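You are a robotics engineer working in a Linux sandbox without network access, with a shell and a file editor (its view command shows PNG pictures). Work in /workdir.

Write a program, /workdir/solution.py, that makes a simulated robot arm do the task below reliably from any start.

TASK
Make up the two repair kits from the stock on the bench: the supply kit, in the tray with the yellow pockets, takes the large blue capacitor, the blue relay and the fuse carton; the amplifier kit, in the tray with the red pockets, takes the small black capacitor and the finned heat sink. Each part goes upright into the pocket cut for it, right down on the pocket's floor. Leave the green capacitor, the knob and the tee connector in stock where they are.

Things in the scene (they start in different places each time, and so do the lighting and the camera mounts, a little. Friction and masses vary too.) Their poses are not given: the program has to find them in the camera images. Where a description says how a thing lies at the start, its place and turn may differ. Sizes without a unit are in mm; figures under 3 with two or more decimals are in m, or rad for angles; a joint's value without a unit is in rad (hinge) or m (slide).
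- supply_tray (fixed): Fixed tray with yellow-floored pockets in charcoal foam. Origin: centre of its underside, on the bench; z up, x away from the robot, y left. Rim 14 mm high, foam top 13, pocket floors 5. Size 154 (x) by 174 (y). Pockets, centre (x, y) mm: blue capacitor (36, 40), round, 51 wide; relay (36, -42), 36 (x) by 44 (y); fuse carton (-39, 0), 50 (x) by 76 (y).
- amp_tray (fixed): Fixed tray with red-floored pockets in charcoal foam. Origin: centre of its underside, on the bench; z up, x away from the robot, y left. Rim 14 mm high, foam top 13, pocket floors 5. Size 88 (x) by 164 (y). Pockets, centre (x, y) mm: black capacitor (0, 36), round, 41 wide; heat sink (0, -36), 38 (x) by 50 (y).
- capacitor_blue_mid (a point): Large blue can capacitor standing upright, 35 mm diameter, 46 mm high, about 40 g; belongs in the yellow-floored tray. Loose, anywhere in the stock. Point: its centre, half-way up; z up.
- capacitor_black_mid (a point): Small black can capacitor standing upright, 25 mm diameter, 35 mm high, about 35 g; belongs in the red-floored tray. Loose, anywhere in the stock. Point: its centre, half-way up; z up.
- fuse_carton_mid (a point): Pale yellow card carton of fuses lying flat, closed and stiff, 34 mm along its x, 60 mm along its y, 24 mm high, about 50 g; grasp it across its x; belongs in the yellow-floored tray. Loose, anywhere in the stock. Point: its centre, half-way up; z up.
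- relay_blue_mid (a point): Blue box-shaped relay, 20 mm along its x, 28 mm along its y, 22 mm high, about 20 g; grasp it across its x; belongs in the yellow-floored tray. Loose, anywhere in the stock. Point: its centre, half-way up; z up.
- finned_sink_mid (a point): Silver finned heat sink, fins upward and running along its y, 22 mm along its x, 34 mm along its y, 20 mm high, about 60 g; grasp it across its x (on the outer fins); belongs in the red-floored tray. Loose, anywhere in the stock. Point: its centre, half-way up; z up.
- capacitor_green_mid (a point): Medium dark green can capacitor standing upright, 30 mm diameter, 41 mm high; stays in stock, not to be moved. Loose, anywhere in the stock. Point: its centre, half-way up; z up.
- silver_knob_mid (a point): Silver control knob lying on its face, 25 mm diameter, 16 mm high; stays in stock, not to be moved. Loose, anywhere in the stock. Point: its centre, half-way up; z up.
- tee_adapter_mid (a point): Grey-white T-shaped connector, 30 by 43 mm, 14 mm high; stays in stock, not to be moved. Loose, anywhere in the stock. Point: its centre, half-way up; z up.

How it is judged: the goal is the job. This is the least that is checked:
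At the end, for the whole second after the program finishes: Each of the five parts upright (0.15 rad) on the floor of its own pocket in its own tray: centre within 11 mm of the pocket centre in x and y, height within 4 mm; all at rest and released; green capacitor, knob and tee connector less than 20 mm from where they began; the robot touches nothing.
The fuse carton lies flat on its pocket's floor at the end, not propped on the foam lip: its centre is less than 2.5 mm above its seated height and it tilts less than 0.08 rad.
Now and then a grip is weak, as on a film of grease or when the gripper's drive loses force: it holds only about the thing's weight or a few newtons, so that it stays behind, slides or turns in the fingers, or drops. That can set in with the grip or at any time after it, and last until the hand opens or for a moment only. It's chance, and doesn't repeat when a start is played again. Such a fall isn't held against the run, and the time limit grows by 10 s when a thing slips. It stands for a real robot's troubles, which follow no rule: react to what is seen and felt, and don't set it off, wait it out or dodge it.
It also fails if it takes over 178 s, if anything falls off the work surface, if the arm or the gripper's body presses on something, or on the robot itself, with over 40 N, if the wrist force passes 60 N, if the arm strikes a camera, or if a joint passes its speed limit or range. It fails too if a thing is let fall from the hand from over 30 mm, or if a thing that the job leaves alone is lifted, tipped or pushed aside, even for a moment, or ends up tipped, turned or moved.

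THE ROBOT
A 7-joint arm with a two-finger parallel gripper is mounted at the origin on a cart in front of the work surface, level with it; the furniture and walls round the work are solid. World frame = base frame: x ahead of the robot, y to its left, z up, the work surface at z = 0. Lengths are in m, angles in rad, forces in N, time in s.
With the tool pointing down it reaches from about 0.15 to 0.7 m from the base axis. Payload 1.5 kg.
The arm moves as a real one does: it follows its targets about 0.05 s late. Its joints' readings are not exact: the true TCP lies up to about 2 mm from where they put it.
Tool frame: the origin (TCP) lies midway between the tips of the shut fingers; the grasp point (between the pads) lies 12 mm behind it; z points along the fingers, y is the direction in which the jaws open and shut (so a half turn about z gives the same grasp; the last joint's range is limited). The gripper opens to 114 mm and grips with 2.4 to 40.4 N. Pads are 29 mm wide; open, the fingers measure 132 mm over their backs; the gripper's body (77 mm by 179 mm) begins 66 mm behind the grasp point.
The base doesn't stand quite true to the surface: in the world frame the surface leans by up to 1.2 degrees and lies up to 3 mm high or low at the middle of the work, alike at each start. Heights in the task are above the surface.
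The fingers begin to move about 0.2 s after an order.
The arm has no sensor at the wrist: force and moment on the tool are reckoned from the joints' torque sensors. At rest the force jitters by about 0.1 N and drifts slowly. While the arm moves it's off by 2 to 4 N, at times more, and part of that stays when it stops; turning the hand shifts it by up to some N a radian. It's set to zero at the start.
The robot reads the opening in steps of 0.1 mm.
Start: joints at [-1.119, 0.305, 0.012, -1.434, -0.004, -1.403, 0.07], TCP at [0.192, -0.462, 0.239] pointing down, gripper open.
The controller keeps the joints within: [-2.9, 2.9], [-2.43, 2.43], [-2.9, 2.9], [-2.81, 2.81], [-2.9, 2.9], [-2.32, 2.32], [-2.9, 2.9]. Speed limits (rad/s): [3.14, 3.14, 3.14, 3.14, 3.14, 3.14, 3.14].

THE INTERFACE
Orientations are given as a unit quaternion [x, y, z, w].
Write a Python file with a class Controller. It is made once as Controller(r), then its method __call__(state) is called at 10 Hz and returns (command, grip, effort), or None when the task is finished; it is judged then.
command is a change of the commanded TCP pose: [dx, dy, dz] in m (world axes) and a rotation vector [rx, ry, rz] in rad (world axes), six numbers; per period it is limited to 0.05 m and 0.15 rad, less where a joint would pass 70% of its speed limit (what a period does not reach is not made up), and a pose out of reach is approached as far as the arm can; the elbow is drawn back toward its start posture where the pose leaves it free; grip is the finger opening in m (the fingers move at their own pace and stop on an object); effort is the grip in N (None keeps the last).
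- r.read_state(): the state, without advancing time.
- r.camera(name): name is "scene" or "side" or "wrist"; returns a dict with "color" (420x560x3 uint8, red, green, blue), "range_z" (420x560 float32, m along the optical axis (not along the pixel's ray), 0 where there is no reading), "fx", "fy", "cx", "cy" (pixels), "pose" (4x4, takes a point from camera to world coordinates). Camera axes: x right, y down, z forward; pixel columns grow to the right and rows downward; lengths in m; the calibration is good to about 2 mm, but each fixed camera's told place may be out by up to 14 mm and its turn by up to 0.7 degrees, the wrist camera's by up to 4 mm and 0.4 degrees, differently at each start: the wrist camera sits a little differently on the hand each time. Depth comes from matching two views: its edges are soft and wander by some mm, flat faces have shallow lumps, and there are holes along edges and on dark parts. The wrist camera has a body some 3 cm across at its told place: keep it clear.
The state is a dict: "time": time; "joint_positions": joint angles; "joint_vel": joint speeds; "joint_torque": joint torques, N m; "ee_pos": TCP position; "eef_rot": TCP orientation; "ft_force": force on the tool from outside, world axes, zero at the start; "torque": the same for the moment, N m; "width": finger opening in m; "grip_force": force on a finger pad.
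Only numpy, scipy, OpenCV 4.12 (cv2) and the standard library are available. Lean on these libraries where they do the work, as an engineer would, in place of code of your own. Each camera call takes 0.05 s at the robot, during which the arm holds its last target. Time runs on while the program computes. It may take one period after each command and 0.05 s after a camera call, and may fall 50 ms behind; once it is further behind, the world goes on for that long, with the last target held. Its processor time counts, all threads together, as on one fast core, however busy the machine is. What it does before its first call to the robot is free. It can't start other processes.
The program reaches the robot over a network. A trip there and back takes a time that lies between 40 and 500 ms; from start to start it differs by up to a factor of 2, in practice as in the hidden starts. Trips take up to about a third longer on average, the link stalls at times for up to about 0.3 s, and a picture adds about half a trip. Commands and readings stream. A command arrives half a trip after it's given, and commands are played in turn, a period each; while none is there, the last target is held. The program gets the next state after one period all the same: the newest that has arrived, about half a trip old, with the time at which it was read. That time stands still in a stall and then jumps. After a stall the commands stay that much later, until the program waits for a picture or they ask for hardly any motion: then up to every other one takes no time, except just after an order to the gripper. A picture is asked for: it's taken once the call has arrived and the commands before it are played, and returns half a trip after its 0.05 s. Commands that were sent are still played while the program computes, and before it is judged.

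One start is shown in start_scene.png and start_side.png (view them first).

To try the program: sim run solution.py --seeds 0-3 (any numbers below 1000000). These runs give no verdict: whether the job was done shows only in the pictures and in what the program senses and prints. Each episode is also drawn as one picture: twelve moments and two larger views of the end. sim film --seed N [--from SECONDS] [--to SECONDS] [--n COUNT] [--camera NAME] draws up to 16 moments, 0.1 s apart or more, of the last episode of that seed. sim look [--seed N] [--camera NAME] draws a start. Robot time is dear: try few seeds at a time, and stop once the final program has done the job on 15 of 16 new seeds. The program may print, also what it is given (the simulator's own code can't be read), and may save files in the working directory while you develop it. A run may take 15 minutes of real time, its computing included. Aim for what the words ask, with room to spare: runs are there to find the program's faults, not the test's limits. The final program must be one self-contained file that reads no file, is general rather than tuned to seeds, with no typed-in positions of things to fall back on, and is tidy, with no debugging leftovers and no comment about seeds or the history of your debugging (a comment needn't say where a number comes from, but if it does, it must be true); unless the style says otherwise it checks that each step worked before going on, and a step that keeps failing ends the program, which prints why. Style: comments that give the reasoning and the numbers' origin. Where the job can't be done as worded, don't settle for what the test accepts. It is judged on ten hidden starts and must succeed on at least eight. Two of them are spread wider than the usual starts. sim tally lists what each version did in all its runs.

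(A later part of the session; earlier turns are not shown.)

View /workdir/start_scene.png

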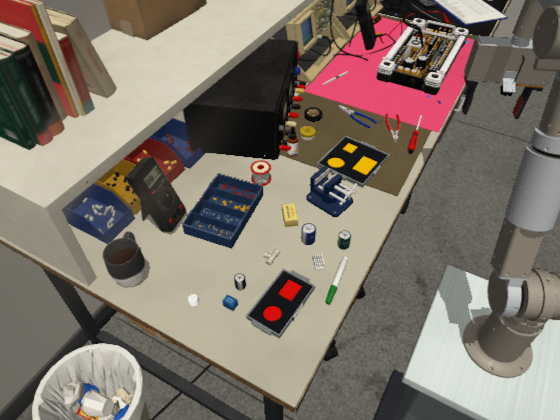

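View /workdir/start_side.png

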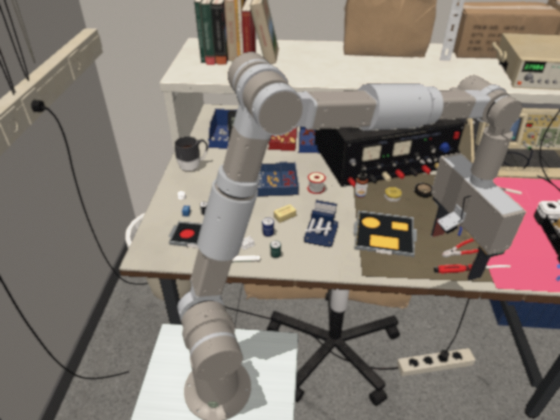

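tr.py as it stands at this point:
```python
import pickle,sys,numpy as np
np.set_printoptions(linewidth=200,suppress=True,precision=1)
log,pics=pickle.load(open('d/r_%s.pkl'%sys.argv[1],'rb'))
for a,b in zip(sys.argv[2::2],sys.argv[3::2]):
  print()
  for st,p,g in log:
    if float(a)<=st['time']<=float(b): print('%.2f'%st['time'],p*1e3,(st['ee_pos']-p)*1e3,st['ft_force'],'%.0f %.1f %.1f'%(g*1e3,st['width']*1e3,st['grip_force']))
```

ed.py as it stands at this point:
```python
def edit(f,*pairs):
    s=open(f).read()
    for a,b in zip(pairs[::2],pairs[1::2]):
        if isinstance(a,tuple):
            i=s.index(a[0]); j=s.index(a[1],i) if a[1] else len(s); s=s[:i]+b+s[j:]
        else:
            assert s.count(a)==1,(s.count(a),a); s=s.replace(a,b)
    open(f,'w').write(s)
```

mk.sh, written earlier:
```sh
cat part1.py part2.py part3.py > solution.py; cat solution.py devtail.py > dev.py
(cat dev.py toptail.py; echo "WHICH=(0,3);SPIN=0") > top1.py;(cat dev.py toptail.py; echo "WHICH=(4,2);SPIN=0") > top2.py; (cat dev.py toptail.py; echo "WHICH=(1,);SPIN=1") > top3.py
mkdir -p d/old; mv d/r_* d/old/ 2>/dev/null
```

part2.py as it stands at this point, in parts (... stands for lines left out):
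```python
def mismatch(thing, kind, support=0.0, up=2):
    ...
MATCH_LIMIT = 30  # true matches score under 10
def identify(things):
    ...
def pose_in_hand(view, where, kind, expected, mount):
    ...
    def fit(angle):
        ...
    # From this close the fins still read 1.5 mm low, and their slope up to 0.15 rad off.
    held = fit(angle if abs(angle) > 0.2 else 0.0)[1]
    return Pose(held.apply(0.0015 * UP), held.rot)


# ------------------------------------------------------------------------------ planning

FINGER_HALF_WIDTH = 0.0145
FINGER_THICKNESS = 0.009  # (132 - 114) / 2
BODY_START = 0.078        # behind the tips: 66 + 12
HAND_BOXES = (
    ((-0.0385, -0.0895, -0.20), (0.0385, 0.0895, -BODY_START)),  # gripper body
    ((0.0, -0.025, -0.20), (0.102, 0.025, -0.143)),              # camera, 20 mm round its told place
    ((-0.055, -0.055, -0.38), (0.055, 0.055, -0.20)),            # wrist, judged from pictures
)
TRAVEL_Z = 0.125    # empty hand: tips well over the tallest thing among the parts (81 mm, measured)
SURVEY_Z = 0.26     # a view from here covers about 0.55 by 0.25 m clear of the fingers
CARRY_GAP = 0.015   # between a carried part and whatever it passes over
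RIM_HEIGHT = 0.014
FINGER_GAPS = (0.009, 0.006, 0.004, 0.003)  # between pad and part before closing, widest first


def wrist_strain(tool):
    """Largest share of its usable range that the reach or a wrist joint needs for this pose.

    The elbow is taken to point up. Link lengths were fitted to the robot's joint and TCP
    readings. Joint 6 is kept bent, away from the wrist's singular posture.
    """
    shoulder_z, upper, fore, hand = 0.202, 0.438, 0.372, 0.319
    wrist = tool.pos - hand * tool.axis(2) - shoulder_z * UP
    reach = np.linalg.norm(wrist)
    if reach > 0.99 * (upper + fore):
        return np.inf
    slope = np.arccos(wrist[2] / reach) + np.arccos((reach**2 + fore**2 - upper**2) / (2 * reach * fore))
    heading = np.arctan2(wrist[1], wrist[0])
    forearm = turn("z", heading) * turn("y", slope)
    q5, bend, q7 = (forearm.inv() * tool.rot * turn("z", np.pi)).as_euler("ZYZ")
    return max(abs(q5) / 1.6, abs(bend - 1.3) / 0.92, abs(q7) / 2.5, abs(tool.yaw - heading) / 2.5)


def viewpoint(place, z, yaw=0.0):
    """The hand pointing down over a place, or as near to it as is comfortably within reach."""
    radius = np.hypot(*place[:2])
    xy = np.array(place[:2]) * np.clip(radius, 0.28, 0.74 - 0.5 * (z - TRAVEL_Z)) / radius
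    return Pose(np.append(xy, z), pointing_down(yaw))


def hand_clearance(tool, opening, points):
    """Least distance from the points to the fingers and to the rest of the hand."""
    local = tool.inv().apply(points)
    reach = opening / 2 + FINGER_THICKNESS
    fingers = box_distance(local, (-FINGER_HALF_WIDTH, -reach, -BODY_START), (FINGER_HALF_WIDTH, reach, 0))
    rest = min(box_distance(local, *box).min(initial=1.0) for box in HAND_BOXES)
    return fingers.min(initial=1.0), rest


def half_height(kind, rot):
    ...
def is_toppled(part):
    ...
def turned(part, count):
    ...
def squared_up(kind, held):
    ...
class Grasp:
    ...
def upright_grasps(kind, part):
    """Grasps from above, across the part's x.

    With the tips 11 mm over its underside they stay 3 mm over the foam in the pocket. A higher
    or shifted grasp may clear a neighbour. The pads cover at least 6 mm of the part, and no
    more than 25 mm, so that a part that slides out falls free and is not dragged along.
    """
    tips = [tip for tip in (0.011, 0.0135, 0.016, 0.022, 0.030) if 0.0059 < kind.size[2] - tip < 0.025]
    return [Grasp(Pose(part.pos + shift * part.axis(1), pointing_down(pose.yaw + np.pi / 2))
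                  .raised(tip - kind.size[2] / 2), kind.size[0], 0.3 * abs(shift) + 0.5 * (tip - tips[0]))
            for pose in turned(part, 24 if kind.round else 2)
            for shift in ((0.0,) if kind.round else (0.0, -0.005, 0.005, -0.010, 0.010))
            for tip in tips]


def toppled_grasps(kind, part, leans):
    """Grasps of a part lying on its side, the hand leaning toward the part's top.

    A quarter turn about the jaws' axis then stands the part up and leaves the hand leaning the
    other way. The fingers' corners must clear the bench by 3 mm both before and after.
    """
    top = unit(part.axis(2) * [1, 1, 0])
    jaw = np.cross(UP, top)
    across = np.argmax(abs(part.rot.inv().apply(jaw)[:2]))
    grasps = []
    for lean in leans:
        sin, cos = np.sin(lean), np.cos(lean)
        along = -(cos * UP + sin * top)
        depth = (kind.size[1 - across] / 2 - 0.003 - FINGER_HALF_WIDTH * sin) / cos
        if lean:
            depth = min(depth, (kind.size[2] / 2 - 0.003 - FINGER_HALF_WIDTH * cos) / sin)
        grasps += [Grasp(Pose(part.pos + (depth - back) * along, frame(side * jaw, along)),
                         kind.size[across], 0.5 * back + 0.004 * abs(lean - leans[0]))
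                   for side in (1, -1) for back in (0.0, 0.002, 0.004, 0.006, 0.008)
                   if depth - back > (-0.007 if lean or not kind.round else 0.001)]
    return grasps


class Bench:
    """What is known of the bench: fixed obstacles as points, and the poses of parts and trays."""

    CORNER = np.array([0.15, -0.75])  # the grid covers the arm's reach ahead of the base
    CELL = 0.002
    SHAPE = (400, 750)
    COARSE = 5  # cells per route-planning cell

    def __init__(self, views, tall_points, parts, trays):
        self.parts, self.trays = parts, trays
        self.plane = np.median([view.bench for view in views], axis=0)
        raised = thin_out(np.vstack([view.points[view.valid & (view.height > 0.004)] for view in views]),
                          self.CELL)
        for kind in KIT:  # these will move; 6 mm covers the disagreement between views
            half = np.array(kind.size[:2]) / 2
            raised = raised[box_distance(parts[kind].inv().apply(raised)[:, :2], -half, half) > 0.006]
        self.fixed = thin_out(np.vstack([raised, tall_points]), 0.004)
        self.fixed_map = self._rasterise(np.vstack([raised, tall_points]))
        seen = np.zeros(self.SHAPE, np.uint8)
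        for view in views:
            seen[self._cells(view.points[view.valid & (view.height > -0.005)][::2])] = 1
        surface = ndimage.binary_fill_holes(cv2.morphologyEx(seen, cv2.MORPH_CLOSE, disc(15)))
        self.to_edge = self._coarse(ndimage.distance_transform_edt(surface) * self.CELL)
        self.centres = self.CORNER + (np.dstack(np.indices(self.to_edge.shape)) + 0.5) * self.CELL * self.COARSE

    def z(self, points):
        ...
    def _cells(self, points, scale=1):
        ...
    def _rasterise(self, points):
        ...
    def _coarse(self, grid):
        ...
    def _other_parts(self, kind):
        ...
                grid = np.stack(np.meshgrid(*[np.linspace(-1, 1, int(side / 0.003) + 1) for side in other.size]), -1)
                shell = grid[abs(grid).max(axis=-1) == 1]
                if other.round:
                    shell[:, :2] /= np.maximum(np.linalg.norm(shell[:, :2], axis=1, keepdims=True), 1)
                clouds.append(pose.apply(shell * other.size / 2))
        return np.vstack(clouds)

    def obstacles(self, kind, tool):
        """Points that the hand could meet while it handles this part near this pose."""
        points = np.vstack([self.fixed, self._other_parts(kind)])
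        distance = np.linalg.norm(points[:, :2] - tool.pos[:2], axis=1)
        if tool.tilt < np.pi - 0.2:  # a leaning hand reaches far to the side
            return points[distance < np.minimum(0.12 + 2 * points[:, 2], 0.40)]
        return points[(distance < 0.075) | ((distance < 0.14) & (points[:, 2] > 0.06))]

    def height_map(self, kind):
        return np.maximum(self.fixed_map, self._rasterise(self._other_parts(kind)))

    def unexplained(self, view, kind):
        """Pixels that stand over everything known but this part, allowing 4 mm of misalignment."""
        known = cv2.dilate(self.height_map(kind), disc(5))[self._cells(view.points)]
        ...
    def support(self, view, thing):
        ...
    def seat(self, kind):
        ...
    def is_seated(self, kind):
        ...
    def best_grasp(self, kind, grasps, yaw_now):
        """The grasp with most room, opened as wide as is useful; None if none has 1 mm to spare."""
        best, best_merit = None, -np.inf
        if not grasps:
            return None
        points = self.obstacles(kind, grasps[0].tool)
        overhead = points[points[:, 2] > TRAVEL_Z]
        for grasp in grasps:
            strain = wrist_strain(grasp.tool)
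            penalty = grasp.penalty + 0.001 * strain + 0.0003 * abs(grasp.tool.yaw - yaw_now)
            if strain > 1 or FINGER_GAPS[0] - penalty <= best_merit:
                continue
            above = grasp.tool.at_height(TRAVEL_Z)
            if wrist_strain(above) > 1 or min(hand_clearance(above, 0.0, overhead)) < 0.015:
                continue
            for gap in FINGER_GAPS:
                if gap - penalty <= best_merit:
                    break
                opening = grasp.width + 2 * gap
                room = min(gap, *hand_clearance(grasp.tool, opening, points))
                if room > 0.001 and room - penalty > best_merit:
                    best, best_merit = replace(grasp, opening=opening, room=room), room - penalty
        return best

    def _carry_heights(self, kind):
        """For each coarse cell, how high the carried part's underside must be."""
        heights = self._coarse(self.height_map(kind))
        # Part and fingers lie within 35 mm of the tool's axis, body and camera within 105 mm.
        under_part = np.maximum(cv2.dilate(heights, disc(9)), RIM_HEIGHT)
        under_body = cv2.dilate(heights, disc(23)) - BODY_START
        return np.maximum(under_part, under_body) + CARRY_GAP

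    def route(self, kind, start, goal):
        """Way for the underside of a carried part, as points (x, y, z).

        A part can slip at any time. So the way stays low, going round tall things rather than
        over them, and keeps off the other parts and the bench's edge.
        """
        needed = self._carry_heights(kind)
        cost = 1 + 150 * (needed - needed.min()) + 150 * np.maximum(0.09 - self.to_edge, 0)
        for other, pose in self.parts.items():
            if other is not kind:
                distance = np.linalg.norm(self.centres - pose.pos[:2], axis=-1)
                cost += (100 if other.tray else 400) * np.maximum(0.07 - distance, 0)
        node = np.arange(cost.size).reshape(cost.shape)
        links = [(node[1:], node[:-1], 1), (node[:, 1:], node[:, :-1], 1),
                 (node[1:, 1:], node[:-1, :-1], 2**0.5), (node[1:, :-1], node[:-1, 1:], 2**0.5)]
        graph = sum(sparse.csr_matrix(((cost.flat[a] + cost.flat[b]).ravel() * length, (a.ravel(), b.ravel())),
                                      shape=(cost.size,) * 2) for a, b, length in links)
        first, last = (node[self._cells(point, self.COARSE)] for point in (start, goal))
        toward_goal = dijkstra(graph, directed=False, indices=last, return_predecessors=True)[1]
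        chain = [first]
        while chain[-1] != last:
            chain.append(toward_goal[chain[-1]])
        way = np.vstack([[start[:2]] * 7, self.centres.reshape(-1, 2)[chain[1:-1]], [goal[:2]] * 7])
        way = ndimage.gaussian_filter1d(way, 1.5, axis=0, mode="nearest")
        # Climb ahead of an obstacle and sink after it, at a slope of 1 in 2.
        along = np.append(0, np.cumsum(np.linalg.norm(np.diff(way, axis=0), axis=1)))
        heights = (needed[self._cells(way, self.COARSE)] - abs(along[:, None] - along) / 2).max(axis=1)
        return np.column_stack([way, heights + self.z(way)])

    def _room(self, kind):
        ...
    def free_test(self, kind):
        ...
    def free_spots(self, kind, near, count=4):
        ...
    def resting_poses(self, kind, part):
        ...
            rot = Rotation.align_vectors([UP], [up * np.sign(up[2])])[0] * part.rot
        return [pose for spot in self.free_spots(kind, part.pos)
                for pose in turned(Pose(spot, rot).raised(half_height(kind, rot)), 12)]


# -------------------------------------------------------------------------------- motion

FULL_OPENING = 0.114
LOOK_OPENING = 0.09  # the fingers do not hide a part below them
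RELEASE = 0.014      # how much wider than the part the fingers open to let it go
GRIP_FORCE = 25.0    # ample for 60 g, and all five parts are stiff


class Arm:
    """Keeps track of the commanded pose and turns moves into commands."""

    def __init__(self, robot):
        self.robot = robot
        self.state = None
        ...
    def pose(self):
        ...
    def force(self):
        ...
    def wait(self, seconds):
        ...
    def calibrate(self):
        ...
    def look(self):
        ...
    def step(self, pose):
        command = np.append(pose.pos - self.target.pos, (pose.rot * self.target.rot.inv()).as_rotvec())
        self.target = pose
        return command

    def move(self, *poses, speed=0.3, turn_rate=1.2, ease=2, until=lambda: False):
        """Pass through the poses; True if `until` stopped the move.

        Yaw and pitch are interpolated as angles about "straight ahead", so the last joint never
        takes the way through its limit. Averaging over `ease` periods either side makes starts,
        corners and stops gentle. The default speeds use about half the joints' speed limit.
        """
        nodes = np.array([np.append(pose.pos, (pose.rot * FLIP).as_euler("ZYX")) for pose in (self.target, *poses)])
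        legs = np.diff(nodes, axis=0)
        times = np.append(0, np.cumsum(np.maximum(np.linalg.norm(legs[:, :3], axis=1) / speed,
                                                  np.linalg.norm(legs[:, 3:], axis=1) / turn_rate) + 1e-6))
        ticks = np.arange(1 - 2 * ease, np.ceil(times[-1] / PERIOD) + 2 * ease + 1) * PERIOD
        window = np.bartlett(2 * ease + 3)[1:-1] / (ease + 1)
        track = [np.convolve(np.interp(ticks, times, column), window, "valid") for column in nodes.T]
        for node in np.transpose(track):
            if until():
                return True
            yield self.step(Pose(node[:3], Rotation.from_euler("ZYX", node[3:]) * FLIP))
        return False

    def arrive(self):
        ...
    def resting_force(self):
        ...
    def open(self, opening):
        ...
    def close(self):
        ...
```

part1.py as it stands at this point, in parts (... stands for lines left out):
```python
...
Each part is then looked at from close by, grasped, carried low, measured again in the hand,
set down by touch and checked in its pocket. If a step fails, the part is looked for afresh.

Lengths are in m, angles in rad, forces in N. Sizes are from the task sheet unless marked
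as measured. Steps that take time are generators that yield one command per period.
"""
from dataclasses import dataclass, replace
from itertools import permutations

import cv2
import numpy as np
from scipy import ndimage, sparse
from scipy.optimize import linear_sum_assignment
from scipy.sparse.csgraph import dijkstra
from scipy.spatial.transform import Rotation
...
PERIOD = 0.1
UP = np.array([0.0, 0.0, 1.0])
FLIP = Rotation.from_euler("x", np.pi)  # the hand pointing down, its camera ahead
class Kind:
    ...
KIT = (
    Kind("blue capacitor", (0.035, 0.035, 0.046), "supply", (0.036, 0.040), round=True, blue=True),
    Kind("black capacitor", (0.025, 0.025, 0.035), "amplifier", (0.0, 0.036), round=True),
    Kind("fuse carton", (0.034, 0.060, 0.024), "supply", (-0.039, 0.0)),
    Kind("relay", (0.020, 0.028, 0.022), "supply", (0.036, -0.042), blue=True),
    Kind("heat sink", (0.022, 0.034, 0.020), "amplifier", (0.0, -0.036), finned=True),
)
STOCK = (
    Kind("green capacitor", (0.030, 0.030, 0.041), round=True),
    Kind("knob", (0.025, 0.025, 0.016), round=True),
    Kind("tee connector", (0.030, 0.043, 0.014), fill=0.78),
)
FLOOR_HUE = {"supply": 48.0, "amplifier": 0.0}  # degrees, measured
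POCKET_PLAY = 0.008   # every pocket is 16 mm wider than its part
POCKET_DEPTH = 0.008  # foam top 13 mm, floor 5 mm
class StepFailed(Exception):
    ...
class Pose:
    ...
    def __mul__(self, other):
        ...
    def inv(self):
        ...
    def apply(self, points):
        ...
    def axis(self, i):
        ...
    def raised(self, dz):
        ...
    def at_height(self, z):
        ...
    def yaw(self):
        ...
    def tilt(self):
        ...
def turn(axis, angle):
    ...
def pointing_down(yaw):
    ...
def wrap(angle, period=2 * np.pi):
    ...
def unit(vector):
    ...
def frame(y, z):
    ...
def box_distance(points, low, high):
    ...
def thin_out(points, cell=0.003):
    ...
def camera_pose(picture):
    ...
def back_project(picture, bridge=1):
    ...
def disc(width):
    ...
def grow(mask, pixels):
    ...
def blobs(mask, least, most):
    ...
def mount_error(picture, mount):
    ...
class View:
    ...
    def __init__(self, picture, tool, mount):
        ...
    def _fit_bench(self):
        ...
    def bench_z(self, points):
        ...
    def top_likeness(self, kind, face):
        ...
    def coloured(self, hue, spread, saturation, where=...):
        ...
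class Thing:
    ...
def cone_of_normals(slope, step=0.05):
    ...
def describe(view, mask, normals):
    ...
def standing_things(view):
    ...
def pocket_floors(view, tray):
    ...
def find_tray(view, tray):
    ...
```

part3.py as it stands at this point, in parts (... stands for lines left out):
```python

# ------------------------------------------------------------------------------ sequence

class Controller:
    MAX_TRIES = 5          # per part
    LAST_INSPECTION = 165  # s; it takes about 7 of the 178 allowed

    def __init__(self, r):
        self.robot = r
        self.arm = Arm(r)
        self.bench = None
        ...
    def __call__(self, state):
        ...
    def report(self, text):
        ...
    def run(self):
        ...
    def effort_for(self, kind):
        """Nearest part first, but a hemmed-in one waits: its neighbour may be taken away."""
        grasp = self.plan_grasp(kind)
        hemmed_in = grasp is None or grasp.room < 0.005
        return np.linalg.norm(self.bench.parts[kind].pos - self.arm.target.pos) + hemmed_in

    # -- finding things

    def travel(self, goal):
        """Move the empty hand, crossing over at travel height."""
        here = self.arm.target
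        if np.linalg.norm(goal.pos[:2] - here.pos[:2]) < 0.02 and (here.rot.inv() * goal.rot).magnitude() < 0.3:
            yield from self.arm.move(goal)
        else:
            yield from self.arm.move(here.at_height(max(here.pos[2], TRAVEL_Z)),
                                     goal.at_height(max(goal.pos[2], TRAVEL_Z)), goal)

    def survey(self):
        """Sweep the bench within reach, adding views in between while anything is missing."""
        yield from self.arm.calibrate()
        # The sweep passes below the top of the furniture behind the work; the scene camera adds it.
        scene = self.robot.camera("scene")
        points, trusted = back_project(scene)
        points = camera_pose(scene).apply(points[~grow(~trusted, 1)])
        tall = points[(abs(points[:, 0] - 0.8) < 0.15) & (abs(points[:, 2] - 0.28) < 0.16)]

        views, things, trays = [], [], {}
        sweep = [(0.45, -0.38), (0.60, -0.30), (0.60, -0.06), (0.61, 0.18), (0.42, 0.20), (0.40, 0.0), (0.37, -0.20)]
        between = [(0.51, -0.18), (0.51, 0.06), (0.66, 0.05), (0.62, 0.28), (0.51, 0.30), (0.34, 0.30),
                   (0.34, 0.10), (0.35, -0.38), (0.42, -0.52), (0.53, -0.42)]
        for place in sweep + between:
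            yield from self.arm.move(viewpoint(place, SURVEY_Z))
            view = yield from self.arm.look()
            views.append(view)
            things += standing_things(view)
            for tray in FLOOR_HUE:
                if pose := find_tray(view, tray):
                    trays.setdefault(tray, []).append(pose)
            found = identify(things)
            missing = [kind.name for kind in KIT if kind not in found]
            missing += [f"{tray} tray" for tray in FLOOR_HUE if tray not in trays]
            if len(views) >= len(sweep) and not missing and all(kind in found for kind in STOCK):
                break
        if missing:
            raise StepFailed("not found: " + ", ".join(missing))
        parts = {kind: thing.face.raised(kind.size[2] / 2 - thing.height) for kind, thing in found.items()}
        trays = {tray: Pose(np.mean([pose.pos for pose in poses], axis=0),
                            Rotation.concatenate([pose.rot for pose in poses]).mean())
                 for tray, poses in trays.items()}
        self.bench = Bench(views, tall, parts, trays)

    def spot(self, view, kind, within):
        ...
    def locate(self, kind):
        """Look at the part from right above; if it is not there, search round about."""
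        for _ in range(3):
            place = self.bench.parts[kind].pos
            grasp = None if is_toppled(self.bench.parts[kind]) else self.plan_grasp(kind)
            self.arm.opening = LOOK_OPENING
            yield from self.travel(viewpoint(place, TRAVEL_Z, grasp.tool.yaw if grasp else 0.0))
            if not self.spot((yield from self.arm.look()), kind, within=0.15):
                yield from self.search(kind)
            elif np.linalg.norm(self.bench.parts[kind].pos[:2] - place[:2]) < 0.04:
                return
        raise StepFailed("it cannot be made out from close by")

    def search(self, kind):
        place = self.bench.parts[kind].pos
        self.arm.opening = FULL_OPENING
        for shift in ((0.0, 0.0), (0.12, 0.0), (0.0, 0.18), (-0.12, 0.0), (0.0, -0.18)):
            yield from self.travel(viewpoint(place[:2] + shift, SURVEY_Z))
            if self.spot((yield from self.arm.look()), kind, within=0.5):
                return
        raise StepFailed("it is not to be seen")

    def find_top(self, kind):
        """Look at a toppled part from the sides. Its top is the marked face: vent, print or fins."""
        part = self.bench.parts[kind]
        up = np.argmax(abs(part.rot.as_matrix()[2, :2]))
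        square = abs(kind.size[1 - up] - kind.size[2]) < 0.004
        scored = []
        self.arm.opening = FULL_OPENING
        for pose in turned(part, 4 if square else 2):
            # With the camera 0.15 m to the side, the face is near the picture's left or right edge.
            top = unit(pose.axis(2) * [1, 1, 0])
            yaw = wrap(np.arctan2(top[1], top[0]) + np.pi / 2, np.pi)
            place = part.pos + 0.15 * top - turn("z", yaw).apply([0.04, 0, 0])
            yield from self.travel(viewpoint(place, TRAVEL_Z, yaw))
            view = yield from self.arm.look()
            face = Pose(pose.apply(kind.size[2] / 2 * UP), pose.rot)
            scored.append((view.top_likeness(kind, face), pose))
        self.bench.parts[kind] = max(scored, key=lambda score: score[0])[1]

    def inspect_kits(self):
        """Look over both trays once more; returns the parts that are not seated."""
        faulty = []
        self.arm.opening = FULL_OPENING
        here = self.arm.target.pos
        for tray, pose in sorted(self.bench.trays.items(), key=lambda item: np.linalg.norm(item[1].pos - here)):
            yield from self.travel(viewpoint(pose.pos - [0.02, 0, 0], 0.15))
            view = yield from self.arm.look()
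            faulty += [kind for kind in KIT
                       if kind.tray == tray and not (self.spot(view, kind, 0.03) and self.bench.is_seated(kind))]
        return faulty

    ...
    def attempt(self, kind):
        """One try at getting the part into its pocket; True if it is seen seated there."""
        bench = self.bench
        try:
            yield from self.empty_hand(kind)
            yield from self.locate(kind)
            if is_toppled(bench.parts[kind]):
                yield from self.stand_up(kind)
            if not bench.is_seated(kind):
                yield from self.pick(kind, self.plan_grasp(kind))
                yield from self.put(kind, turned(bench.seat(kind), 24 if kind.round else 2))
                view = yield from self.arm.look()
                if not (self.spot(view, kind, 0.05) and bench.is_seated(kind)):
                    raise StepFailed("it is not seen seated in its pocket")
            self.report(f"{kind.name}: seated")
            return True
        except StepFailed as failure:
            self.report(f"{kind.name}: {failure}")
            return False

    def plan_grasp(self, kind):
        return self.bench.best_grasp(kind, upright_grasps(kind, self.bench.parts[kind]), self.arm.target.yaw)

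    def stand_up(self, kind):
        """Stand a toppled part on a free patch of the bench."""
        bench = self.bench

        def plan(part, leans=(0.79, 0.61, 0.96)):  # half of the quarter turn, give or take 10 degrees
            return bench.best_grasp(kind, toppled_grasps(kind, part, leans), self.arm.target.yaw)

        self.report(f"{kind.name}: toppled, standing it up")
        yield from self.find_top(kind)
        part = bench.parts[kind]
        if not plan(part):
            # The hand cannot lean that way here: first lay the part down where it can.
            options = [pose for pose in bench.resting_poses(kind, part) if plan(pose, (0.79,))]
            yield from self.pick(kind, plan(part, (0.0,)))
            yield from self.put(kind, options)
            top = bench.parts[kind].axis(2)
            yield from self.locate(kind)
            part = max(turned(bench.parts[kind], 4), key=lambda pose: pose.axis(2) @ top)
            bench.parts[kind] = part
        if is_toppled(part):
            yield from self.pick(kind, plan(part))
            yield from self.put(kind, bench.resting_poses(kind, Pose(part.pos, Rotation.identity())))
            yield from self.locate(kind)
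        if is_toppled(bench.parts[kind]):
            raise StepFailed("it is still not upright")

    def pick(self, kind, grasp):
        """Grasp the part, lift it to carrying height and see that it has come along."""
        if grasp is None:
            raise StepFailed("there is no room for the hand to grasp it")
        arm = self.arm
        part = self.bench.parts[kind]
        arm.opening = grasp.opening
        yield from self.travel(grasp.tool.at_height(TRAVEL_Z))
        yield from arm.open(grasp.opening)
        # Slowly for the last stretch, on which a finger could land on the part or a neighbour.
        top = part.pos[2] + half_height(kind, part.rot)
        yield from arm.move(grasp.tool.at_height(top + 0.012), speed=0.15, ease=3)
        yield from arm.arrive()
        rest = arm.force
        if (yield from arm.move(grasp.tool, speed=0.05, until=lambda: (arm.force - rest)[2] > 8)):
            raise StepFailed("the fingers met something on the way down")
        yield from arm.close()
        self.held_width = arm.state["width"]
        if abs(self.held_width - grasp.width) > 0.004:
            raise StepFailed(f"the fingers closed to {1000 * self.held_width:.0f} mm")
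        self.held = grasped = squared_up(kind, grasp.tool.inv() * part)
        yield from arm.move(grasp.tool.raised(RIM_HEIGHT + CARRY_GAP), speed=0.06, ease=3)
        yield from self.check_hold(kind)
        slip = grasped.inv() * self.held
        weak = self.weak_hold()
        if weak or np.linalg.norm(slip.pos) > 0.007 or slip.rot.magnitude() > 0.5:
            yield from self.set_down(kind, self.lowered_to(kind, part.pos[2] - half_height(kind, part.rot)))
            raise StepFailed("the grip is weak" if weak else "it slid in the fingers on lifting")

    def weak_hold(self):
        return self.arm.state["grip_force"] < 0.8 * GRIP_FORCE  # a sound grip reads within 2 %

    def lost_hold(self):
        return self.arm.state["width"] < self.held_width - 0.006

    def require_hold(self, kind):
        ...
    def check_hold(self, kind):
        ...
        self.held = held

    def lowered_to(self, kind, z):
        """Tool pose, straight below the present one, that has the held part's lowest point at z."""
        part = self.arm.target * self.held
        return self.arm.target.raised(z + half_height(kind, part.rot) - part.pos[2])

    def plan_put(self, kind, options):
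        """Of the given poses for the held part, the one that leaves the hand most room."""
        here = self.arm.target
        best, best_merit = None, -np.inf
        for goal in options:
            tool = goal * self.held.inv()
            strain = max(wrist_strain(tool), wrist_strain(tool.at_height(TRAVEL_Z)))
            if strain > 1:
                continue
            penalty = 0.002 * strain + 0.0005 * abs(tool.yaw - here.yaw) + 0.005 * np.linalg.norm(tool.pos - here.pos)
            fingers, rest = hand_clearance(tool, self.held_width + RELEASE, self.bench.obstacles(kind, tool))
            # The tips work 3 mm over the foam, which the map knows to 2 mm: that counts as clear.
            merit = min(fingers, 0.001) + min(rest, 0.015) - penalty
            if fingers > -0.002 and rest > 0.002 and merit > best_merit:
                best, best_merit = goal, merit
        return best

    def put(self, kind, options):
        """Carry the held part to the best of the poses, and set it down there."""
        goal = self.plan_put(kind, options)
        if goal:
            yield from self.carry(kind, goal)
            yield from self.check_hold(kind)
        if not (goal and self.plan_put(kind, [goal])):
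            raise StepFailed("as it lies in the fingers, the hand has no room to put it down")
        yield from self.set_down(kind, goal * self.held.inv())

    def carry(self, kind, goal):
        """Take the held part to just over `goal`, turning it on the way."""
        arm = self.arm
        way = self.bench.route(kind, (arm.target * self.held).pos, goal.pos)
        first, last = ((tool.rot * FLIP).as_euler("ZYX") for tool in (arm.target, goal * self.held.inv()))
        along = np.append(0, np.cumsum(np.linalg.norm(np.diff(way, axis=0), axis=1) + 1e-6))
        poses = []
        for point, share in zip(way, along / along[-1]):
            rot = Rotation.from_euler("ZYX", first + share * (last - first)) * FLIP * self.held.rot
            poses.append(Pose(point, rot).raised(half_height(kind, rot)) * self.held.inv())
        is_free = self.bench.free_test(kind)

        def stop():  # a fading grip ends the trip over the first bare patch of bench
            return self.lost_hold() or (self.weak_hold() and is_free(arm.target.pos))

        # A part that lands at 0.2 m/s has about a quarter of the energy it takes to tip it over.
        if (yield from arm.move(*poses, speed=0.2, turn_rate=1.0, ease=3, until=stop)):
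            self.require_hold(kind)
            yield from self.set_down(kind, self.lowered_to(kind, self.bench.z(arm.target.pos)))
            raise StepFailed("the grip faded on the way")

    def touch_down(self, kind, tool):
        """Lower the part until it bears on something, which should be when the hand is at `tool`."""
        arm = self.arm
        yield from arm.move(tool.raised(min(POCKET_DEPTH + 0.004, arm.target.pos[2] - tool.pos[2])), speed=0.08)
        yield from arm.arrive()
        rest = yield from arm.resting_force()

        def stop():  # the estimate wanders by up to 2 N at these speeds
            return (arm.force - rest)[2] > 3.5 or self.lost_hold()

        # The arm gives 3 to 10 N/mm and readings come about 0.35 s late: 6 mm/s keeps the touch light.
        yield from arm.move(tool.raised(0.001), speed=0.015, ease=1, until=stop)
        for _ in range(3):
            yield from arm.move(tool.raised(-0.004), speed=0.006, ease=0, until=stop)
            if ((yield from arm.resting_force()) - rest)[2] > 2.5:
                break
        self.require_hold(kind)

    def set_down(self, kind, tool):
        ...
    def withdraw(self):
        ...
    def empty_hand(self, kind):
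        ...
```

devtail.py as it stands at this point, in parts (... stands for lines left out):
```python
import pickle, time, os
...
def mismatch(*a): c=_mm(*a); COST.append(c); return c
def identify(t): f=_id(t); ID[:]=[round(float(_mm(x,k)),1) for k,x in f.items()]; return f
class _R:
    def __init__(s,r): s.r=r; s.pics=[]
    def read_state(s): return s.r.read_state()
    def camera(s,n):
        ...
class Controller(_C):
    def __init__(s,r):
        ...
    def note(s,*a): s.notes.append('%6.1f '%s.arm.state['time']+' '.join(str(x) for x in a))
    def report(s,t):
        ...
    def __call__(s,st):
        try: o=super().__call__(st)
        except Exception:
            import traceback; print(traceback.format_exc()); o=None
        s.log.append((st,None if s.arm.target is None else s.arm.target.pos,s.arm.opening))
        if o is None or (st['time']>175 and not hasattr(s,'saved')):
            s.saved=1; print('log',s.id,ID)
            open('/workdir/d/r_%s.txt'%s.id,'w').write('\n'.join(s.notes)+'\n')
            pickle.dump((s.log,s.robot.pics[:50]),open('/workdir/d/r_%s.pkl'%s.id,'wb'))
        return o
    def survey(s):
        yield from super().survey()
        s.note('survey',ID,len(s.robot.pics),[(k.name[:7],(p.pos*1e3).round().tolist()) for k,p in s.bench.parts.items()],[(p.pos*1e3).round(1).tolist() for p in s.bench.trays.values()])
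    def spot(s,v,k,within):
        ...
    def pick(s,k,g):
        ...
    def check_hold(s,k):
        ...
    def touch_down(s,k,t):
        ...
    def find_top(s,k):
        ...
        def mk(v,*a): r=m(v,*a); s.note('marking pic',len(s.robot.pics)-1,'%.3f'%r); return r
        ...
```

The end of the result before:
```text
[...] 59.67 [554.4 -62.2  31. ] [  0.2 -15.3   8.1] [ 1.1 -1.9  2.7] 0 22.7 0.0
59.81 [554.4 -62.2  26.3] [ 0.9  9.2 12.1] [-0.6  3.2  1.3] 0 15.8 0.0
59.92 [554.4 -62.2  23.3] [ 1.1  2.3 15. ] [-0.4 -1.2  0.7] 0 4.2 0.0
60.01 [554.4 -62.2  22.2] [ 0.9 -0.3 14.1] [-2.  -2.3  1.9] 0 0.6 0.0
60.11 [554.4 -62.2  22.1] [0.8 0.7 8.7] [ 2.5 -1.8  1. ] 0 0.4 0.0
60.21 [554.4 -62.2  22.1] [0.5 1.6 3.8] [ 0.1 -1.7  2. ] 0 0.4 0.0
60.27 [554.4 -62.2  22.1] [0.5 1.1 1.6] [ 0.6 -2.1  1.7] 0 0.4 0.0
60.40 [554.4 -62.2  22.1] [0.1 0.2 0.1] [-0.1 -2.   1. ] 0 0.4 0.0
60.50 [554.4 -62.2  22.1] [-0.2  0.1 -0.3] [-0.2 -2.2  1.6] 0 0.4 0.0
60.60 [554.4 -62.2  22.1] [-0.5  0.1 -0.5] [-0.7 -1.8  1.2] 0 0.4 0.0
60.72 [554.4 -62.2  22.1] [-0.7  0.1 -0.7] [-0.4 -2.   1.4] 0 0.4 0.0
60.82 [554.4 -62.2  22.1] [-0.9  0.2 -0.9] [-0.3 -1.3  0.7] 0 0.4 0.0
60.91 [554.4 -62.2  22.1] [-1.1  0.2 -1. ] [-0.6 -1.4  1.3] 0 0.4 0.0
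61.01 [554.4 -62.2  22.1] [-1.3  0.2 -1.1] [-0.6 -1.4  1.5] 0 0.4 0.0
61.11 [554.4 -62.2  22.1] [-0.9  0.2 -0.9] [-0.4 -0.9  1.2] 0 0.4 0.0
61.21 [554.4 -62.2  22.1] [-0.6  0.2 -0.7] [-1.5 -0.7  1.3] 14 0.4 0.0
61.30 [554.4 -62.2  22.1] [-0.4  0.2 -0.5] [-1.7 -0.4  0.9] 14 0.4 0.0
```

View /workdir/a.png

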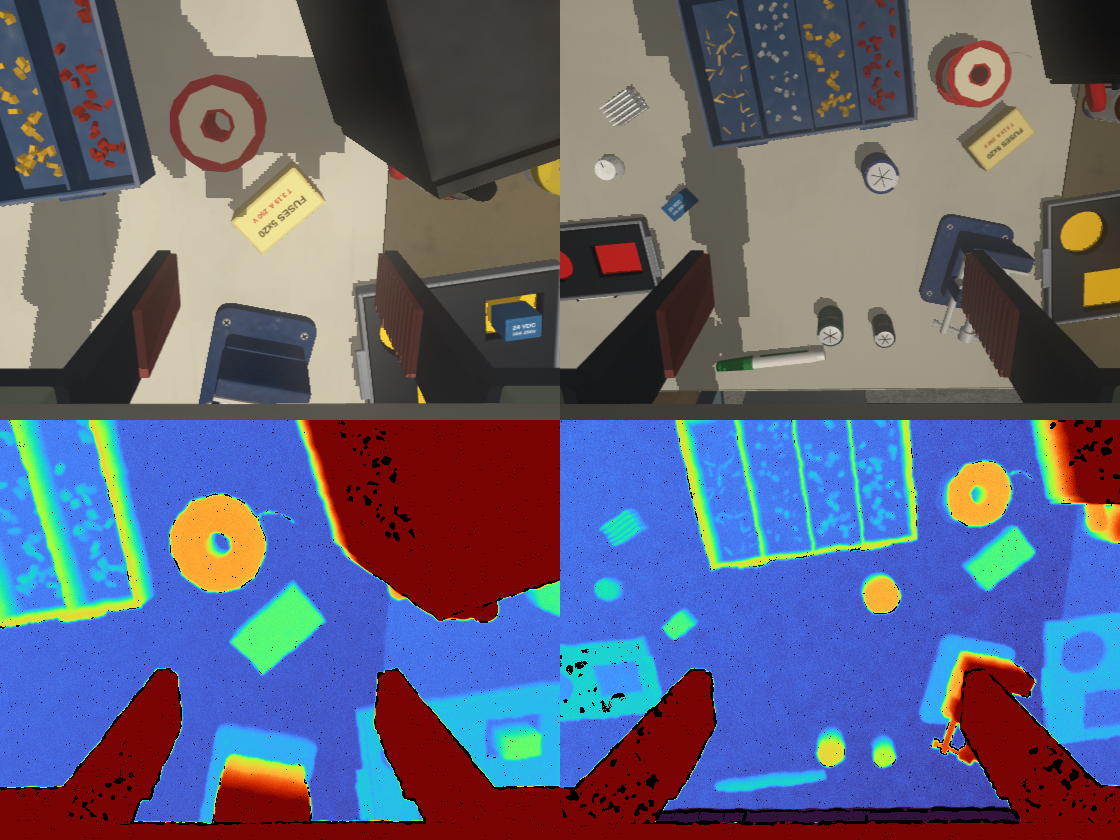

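```bash
cd /workdir; python3 tr.py 93759198 95.5 99.4 | awk 'NR%3==0'; python3 - <<'E'
from ed import edit
edit('part2.py',
'''    readings. Joint 6 is kept bent, away from the wrist's singular posture.
''','''    readings. Joint 6 is kept bent, away from the wrist's singular posture. The links' sideways
    offsets are left out; they add about 0.06 rad to joint 7, which stops at 2.9.
''',
"abs(q7) / 2.5, abs(tool.yaw - heading) / 2.5)","abs(q7 + 0.06) / 2.75, abs(tool.yaw - heading) / 2.85)",
'''    """Least distance from the points to the fingers and to the rest of the hand."""''',
'''    """Least distance of the fingers from the points, and of the rest from the points or the bench."""''',
'''    return fingers.min(initial=1.0), rest
''','''    return fingers.min(initial=1.0), min(rest, tool.apply(HAND_CORNERS)[:, 2].min() - 0.005)
''',
'''TRAVEL_Z = 0.125 ''','''HAND_CORNERS = np.array([corner for box in HAND_BOXES for corner in product(*zip(*box))])
TRAVEL_Z = 0.125 ''',
"RIM_HEIGHT = 0.014\n","",
("    or shifted grasp may","def toppled_grasps"),
'''    or shifted grasp may clear a neighbour, and a leaning one keeps the camera off a tall one.
    The pads cover at least 6 mm of the part, and no more than 25 mm, so that it can be carried
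    low and yet fall free, rather than be dragged along, if it slides out.
    """
    tips = [tip for tip in (0.011, 0.0135, 0.016, 0.022, 0.030) if 0.0059 < kind.size[2] - tip < 0.025]
    shifts = (0.0,) if kind.round else (0.0, -0.005, 0.005, -0.010, 0.010)
    grasps = []
    for lean, pose in product((0.0, -0.2, 0.2, -0.4, 0.4), turned(part, 24 if kind.round else 2)):
        rot = pointing_down(pose.yaw + np.pi / 2) * turn("y", lean)
        corner = FINGER_HALF_WIDTH * abs(np.sin(lean))
        grasps += [Grasp(Pose(part.pos + shift * part.axis(1), rot).raised(tip + corner - kind.size[2] / 2),
                         kind.size[0], 0.3 * abs(shift) + 0.5 * (tip - tips[0]) + 0.02 * abs(lean))
                   for shift, tip in product(shifts, tips)]
    return grasps


''',
('        if not grasps:\n','            for gap in FINGER_GAPS'),
'''        surroundings = self.obstacles(kind)
        for grasp in sorted(grasps, key=lambda grasp: grasp.penalty):
            if FINGER_GAPS[0] - grasp.penalty <= best_merit:
                break
            above = grasp.tool.at_height(TRAVEL_Z)
            strain = max(wrist_strain(grasp.tool), wrist_strain(above))
            penalty = grasp.penalty + 0.001 * strain + 0.0003 * abs(grasp.tool.yaw - yaw_now)
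            if strain > 1 or FINGER_GAPS[0] - penalty <= best_merit or not self.is_clear(above):
                continue
            points = within_reach(surroundings, grasp.tool)
''',
'''                room = min(gap, *hand_clearance(grasp.tool, opening, points))
''','''                fingers, rest = hand_clearance(grasp.tool, opening, points)
                room = min(gap, fingers, rest - 0.002)  # tall things are dark and mapped less well
''',
('    def obstacles(self','    def height_map'),
'''    def obstacles(self, kind):
        return np.vstack([self.fixed, self._other_parts(kind)])

    def is_clear(self, tool):
        """Whether the open hand, at travel height or above, keeps 15 mm from the tall things."""
        return min(hand_clearance(tool, FULL_OPENING, within_reach(self.tall, tool))) > 0.015

''',
'''        self.fixed_map = ''','''        self.tall = thin_out(self.fixed[self.fixed[:, 2] > TRAVEL_Z - 0.025], 0.008)
        self.fixed_map = ''',
'''def hand_clearance(''','''def within_reach(points, tool):
    """The points that the hand could come near in this pose."""
    lean = tool.axis(2)[:2] / tool.axis(2)[2]
    offset = points[:, :2] - tool.pos[:2] - np.outer(points[:, 2] - tool.pos[2], lean)
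    return points[np.einsum("ij,ij->i", offset, offset) < 0.125**2 * (1 + lean @ lean)]


def hand_clearance(''',
'''        under_part = np.maximum(cv2.dilate(heights, disc(9)), RIM_HEIGHT)
''','''        under_part = cv2.dilate(heights, disc(9))
''',
"def route(self, kind, start, goal):","def route(self, kind, start, goal, lowest):",
"as points (x, y, z).","as points (x, y, z), at least `lowest` high.",
"needed = self._carry_heights(kind)","needed = np.maximum(self._carry_heights(kind), lowest)",
"count=4):","count=5):",
'''    def _carry_heights(''','''    def best_put(self, kind, options, held, here):
        """Of the given poses for a held part, the one that leaves the hand most room, or None."""
        best, best_merit = None, -np.inf
        surroundings = self.obstacles(kind)
        opening = kind.size[np.argmax(abs(held.rot.as_matrix()[1]))] + RELEASE
        # The tips work 3 mm over the foam, which the map knows to 2 mm: 1 mm counts as clear.
        ample = np.array([0.001, 0.015])
        for goal in options:
            tool = goal * held.inv()
            above = tool.at_height(TRAVEL_Z)
            strain = max(wrist_strain(tool), wrist_strain(above))
            penalty = 0.002 * strain + 0.0005 * abs(tool.yaw - here.yaw) + 0.005 * np.linalg.norm(tool.pos - here.pos)
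            if strain > 1 or ample.sum() - penalty <= best_merit or not self.is_clear(above):
                continue
            fingers, rest = hand_clearance(tool, opening, within_reach(surroundings, tool))
            merit = np.minimum((fingers, rest), ample).sum() - penalty
            if fingers > -0.002 and rest > 0.003 and merit > best_merit:
                best, best_merit = goal, merit
        return best

    def _carry_heights(''',
('FULL_OPENING = 0.114','class Arm'),'',
'''FINGER_HALF_WIDTH = 0.0145
''','''FULL_OPENING = 0.114
LOOK_OPENING = 0.09       # the fingers do not hide a part below them
RELEASE = 0.014           # how much wider than the part the fingers open to let it go
GRIP_FORCE = 25.0         # ample for 60 g, and all five parts are stiff
FINGER_HALF_WIDTH = 0.0145
''')
edit('part1.py',"import permutations","import permutations, product")
edit('part3.py',
('    def travel(self','    def survey'),
'''    def travel(self, goal):
        """Move the empty hand, crossing over at travel height, or higher if something is in the way."""
        here = self.arm.target
        if np.linalg.norm(goal.pos[:2] - here.pos[:2]) < 0.02 and (here.rot.inv() * goal.rot).magnitude() < 0.3:
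            yield from self.arm.move(goal)
            return
        for z in (TRAVEL_Z, 0.21, SURVEY_Z):
            start, end = (pose.at_height(max(pose.pos[2], z)) for pose in (here, goal))
            if all(self.bench.is_clear(between(start, end, share)) for share in np.linspace(0.1, 0.9, 9)):
                yield from self.arm.move(start, end, goal)
                return
        # Height does not help near the shelf: draw back toward the base and turn there.
        inner = [Pose(pose.pos * [0.8, 0.8, 1], pose.rot) for pose in (start, end)]
        yield from self.arm.move(inner[0].at_height(max(here.pos[2], TRAVEL_Z)), *inner, goal)

    def look_from(self, place, z, yaw=0.0):
        """Take a view from over a place, drawn back toward the base as far as tall things require."""
        for scale in np.arange(1.0, 0.6, -0.02):
            pose = viewpoint(np.multiply(place[:2], scale), z, yaw)
            if self.bench.is_clear(pose):
                yield from self.travel(pose)
                return (yield from self.arm.look())
        raise StepFailed("there is no room for the hand to look there")

''',
'''            yield from self.travel(viewpoint(place, TRAVEL_Z, grasp.tool.yaw if grasp else 0.0))
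            if not self.spot((yield from self.arm.look()), kind, within=0.15):''','''            view = yield from self.look_from(place, TRAVEL_Z, grasp.tool.yaw if grasp else 0.0)
            if not self.spot(view, kind, within=0.15):''',
'''            yield from self.travel(viewpoint(place[:2] + shift, SURVEY_Z))
            if self.spot((yield from self.arm.look()), kind, within=0.5):''','''            view = yield from self.look_from(place[:2] + shift, SURVEY_Z)
            if self.spot(view, kind, within=0.5):''',
'''            yield from self.travel(viewpoint(place, TRAVEL_Z, yaw))
            view = yield from self.arm.look()
''','''            view = yield from self.look_from(place, TRAVEL_Z, yaw)
''',
'''            yield from self.travel(viewpoint(pose.pos - [0.02, 0, 0], 0.15))
            view = yield from self.arm.look()
''','''            view = yield from self.look_from(pose.pos - [0.02, 0, 0], 0.15)  # all of it ahead of the fingers
''',
"        between = [(0.51","        extra = [(0.51","                   (0.34, 0.10)","                 (0.34, 0.10)","sweep + between","sweep + extra",
('        def plan(part, leans','        if is_toppled(bench.parts[kind]):\n            raise'),
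'''        standing = bench.resting_poses(kind, Pose(bench.parts[kind].pos, Rotation.identity()))

        def plan(part, lean):
            return bench.best_grasp(kind, toppled_grasps(kind, part, lean), self.arm.target.yaw)

        def plan_turn(part):
            """A grasp with half the quarter turn in it, give or take, that also allows the put."""
            grasps = [grasp for lean in (0.79, 0.61, 0.96) if (grasp := plan(part, lean))]
            for grasp in sorted(grasps, key=lambda grasp: grasp.room < 0.004):
                if bench.best_put(kind, standing, squared_up(kind, grasp.tool.inv() * part), grasp.tool):
                    return grasp
            return None

        self.report(f"{kind.name}: toppled, standing it up")
        yield from self.find_top(kind)
        grasp = plan_turn(bench.parts[kind])
        if grasp is None:
            # The hand cannot lean that way here: first lay the part down where it can.
            options = [pose for pose in bench.resting_poses(kind, bench.parts[kind])
                       if (later := plan(pose, 0.79)) and later.room > 0.006 and wrist_strain(later.tool) < 0.9]
            yield from self.pick(kind, plan(bench.parts[kind], 0.0))
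            yield from self.put(kind, options)
            top = bench.parts[kind].axis(2)
            yield from self.locate(kind)
            if not is_toppled(bench.parts[kind]):
                return
            bench.parts[kind] = max(turned(bench.parts[kind], 4), key=lambda pose: pose.axis(2) @ top)
            grasp = plan_turn(bench.parts[kind])
        yield from self.pick(kind, grasp)
        yield from self.put(kind, standing)
        yield from self.locate(kind)
''',
'''bench = self.bench

        standing''','''bench = self.bench
        standing''',
"grasp.tool.raised(RIM_HEIGHT + CARRY_GAP)","grasp.tool.raised(self.carry_height(kind))",
'''    def weak_hold(self):''','''    def carry_height(self, kind):
        """As low as lets the part end up 5 mm clear of the fingertips, should it slide out."""
        part = self.arm.target * self.held
        covered = part.pos[2] + half_height(kind, part.rot) - self.arm.target.pos[2]
        return max(covered + 0.005, CARRY_GAP)

    def weak_hold(self):''',
('    def plan_put(self','    def put(self'),'''    def plan_put(self, kind, options):
        return self.bench.best_put(kind, options, self.held, self.arm.target)

''',
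"self.held).pos, goal.pos)","self.held).pos, goal.pos, self.carry_height(kind))",
('        first, last = ((tool.rot','        along = np.append'),'',
'''Rotation.from_euler("ZYX", first + share * (last - first)) * FLIP * self.held.rot''','''between(arm.target, goal * self.held.inv(), share).rot * self.held.rot''',
"# A part that lands at 0.2 m/s has about a quarter of the energy it takes to tip it over.","# Slowly, so that a part that slips out does not tumble far.",
"*poses, speed=0.2,","*poses, speed=0.16,",
'''until=stop)):
            self.require_hold(kind)
''','''until=stop)):
            yield from arm.wait(0.3)  # until the readings show whether the part is still there
            self.require_hold(kind)
''',
'''        yield from arm.arrive()
        rest = yield''','''        yield from arm.arrive()
        self.require_hold(kind)
        rest = yield''',
"- rest)[2] > 2.5:","- rest)[2] > 2.5 or self.lost_hold():",
"MAX_TRIES = 5 ","MAX_TRIES = 6 ")
edit('part2.py',
("def toppled_grasps(kind, part, leans)",'\n    """Grasps of a part lying'),"def toppled_grasps(kind, part, lean):",
('    grasps = []\n    for lean in leans','\n\nclass Bench'),
'''    sin, cos = np.sin(lean), np.cos(lean)
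    along = -(cos * UP + sin * top)
    depth = (kind.size[1 - across] / 2 - 0.004 - FINGER_HALF_WIDTH * sin) / cos  # of the tips past the centre
    if lean:
        depth = min(depth, (kind.size[2] / 2 - 0.004 - FINGER_HALF_WIDTH * cos) / sin)
    least = 0.002 if kind.round and not lean else -0.009  # the pads must reach a can's widest line
    return [Grasp(Pose(part.pos + (depth - back) * along, frame(side * jaw, along)), kind.size[across], 0.5 * back)
            for side in (1, -1) for back in (0.0, 0.003, 0.006, 0.009) if depth - back > least]
''',"clear the bench by 3 mm both","clear the bench by 4 mm both",
'''
        Yaw and pitch are interpolated as angles about "straight ahead", so the last joint never
        takes the way through its limit. Averaging over `ease` periods either side makes starts,
        corners and stops gentle. The default speeds use about half the joints' speed limit.''','''
        Averaging over `ease` periods either side makes starts, corners and stops gentle.
        The default speeds use about half the joints' speed limit.''',
'''np.append(pose.pos, (pose.rot * FLIP).as_euler("ZYX")) for''','to_coordinates(pose) for',
'''Pose(node[:3], Rotation.from_euler("ZYX", node[3:]) * FLIP)''','from_coordinates(node)')
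edit('part1.py','''def wrap(''','''def to_coordinates(tool):
    """Position, yaw, pitch and roll. Interpolating these never turns the last joint through its stop."""
    return np.append(tool.pos, (tool.rot * FLIP).as_euler("ZYX"))


def from_coordinates(coordinates):
    return Pose(coordinates[:3], Rotation.from_euler("ZYX", coordinates[3:]) * FLIP)


def between(start, end, share):
    return from_coordinates((1 - share) * to_coordinates(start) + share * to_coordinates(end))


def wrap(''')
edit('devtail.py',"print('log',s.id,ID)","print('log',s.id,ID,'qmax',np.abs([l[0]['joint_positions'] for l in s.log]).max(0).round(2).tolist())")
E
sh mk.sh; sim run dev.py --seeds 14 & sim run top3.py --seeds 18 ; wait; sim run drop.py --seeds 19-22; grep -hE "lean 0.[1-9]|rig|marking|laid" d/r_*.txt
```

```text
95.66 [586.9  15.8  30.3] [0.1 0.1 2. ] [ 0.9 -1.1  0.8] 46 46.0 0.0
95.96 [586.9  15.8  17.5] [ 0.1  0.1 13.3] [0.4 0.6 0.7] 46 46.0 0.0
96.11 [586.9  15.8   5.4] [ 0.1  0.2 20.7] [ 0.5 -0.6 -0.2] 46 46.0 0.0
96.57 [586.9  15.8   3.5] [-0.1  0.2  6.9] [0.6 0.2 0.2] 0 46.0 0.0
96.85 [586.9  15.8   3.5] [-0.1  0.2 -0.1] [ 0.7  0.8 -0.2] 0 46.0 0.0
97.16 [586.9  15.8   3.5] [-0.1  0.1 -0.7] [0.4 0.8 0.4] 0 40.6 0.0
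97.43 [586.9  15.8   3.5] [-0.2  0.2 -0.9] [-0.2  0.6  2. ] 0 27.8 25.0
97.77 [586.9  15.8   5. ] [-0.4  0.2 -3.1] [0.5 1.3 0.8] 0 27.9 1.9
98.05 [586.9  15.8  15.8] [ -0.5   0.2 -14.1] [ 0.4  0.5 -0.2] 0 27.9 1.9
98.37 [586.9  15.8  29.2] [ -2.1  -0.1 -22. ] [ 1.3  0.5 -0.1] 0 27.9 1.9
98.65 [586.9  15.8  32.5] [ -0.5   0.1 -10.4] [ 1.3  0.3 -0.8] 0 18.8 0.0
98.97 [586.9  15.8  32.5] [-0.1  0.1 -1.1] [ 1.4  0.2 -0.9] 14 0.4 0.0
seed 18: ran (76.23 s, 1.66 s of it while the program computed)
  peaks (forces smoothed over 0.04 s; joint_speed as a share of its limit): {'wrist_N': 14.64, 'joint_speed': 0.56}
  printed:
    /workdir/top3.py:567: RuntimeWarning: divide by zero encountered in divide
      depth = min(depth, (kind.size[2] / 2 - 0.004 - FINGER_HALF_WIDTH * cos) / sin)
      39.4 s  black capacitor: toppled, standing it up
    log 95854828 [0.4, 0.4, 1.3, 0.6, 2.1, 0.3, 0.8, 0.1] qmax [1.12, 0.96, 0.5, 2.16, 0.94, 1.73, 2.46]
seed 18 drawn, picture: /workdir/pics/film_31_18.png
1 run
seed 14: ran (115.33 s, 2.42 s of it while the program computed)
  peaks (forces smoothed over 0.04 s; joint_speed as a share of its limit): {'wrist_N': 16.89, 'joint_speed': 0.51}
  printed:
     113.8 s  both kits are complete
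    log 95852444 [0.2, 0.2, 0.8, 1.4, 0.6, 0.6, 0.5, 0.2] qmax [1.12, 0.88, 0.52, 1.98, 0.33, 1.73, 2.55]
seed 14 drawn, picture: /workdir/pics/film_30_14.png
1 run
seed 19: ran (155.86 s, 2.12 s of it while the program computed)
  peaks (forces smoothed over 0.04 s; joint_speed as a share of its limit): {'wrist_N': 15.24, 'joint_speed': 0.54}
  printed:
      64.0 s  relay: it slipped out of the fingers
      74.4 s  relay: it slipped out of the fingers
     108.1 s  blue capacitor: it slipped out of the fingers
     154.3 s  both kits are complete
    log 96713373 [0.5, 0.2, 1.0, 0.5, 2.0, 0.5, 0.4, 0.6] qmax [1.12, 0.91, 0.42, 1.99, 0.22, 1.73, 1.98]
seed 20: ran (181.64 s, 3.21 s of it while the program computed)
  peaks (forces smoothed over 0.04 s; joint_speed as a share of its limit): {'wrist_N': 14.38, 'joint_speed': 0.71}
  printed:
      44.3 s  fuse carton: it slipped out of the fingers
      73.4 s  relay: it slipped out of the fingers
      78.8 s  relay: toppled, standing it up
     161.8 s  heat sink: it slipped out of the fingers
    log 96713097 [0.2, 0.7, 0.8, 0.7, 0.2, 0.1, 1.0, 3.7] qmax [1.12, 1.01, 0.4, 2.0, 0.61, 1.73, 2.29]
     180.1 s  both kits are complete
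    log 96713097 [0.2, 0.7, 0.8, 0.7, 0.2, 0.1, 1.0, 3.7] qmax [1.12, 1.01, 0.4, 2.0, 0.61, 1.73, 2.29]
seed 21: ran (151.02 s, 2.14 s of it while the program computed)
  peaks (forces smoothed over 0.04 s; joint_speed as a share of its limit): {'wrist_N': 14.87, 'joint_speed': 0.39}
  printed:
      31.1 s  heat sink: the grip faded on the way
      44.8 s  heat sink: the grip is weak
      70.4 s  fuse carton: it slipped out of the fingers
     149.4 s  both kits are complete
    log 96714072 [0.3, 0.1, 0.4, 0.8, 1.4, 0.0, 0.8, 0.4] qmax [1.12, 0.9, 0.32, 2.0, 0.2, 1.73, 2.01]
seed 22: ran (149.0 s, 2.67 s of it while the program computed)
  peaks (forces smoothed over 0.04 s; joint_speed as a share of its limit): {'wrist_N': 35.97, 'joint_speed': 0.48}
  printed:
      68.8 s  blue capacitor: the arm does not get to its target
      83.8 s  blue capacitor: it slipped out of the fingers
     147.4 s  both kits are complete
    log 96713385 [1.1, 0.4, 0.4, 1.1, 0.3, 0.3, 0.8, 0.3] qmax [1.12, 0.86, 0.43, 1.91, 0.22, 1.73, 1.36]
seed 19 drawn, picture: /workdir/pics/film_35_19.png
seed 20 drawn, picture: /workdir/pics/film_35_20.png
seed 21 drawn, picture: /workdir/pics/film_35_21.png
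seed 22 drawn, picture: /workdir/pics/film_35_22.png
4 run
  17.5 grasp black capacitor yaw -1.49 lean 0.79 open 43 room 9.0 pen 0.7
  38.2 === rig failed there is no room for the hand to grasp it
  41.0 marking pic 14 0.349
  43.1 marking pic 15 0.131
  43.1 grasp black capacitor yaw 2.17 lean 0.79 open 43 room 9.0 pen 0.0
  42.7 === rig drop
  72.2 === rig drop
  80.6 marking pic 24 0.096
  82.7 marking pic 25 0.011
 100.2 grasp relay yaw 1.73 lean 0.79 open 46 room 9.0 pen 0.0
  61.6 === rig drop
 107.0 === rig drop
  63.4 === rig drop
  82.0 === rig drop
  69.5 === rig drop
 116.3 === rig drop
```

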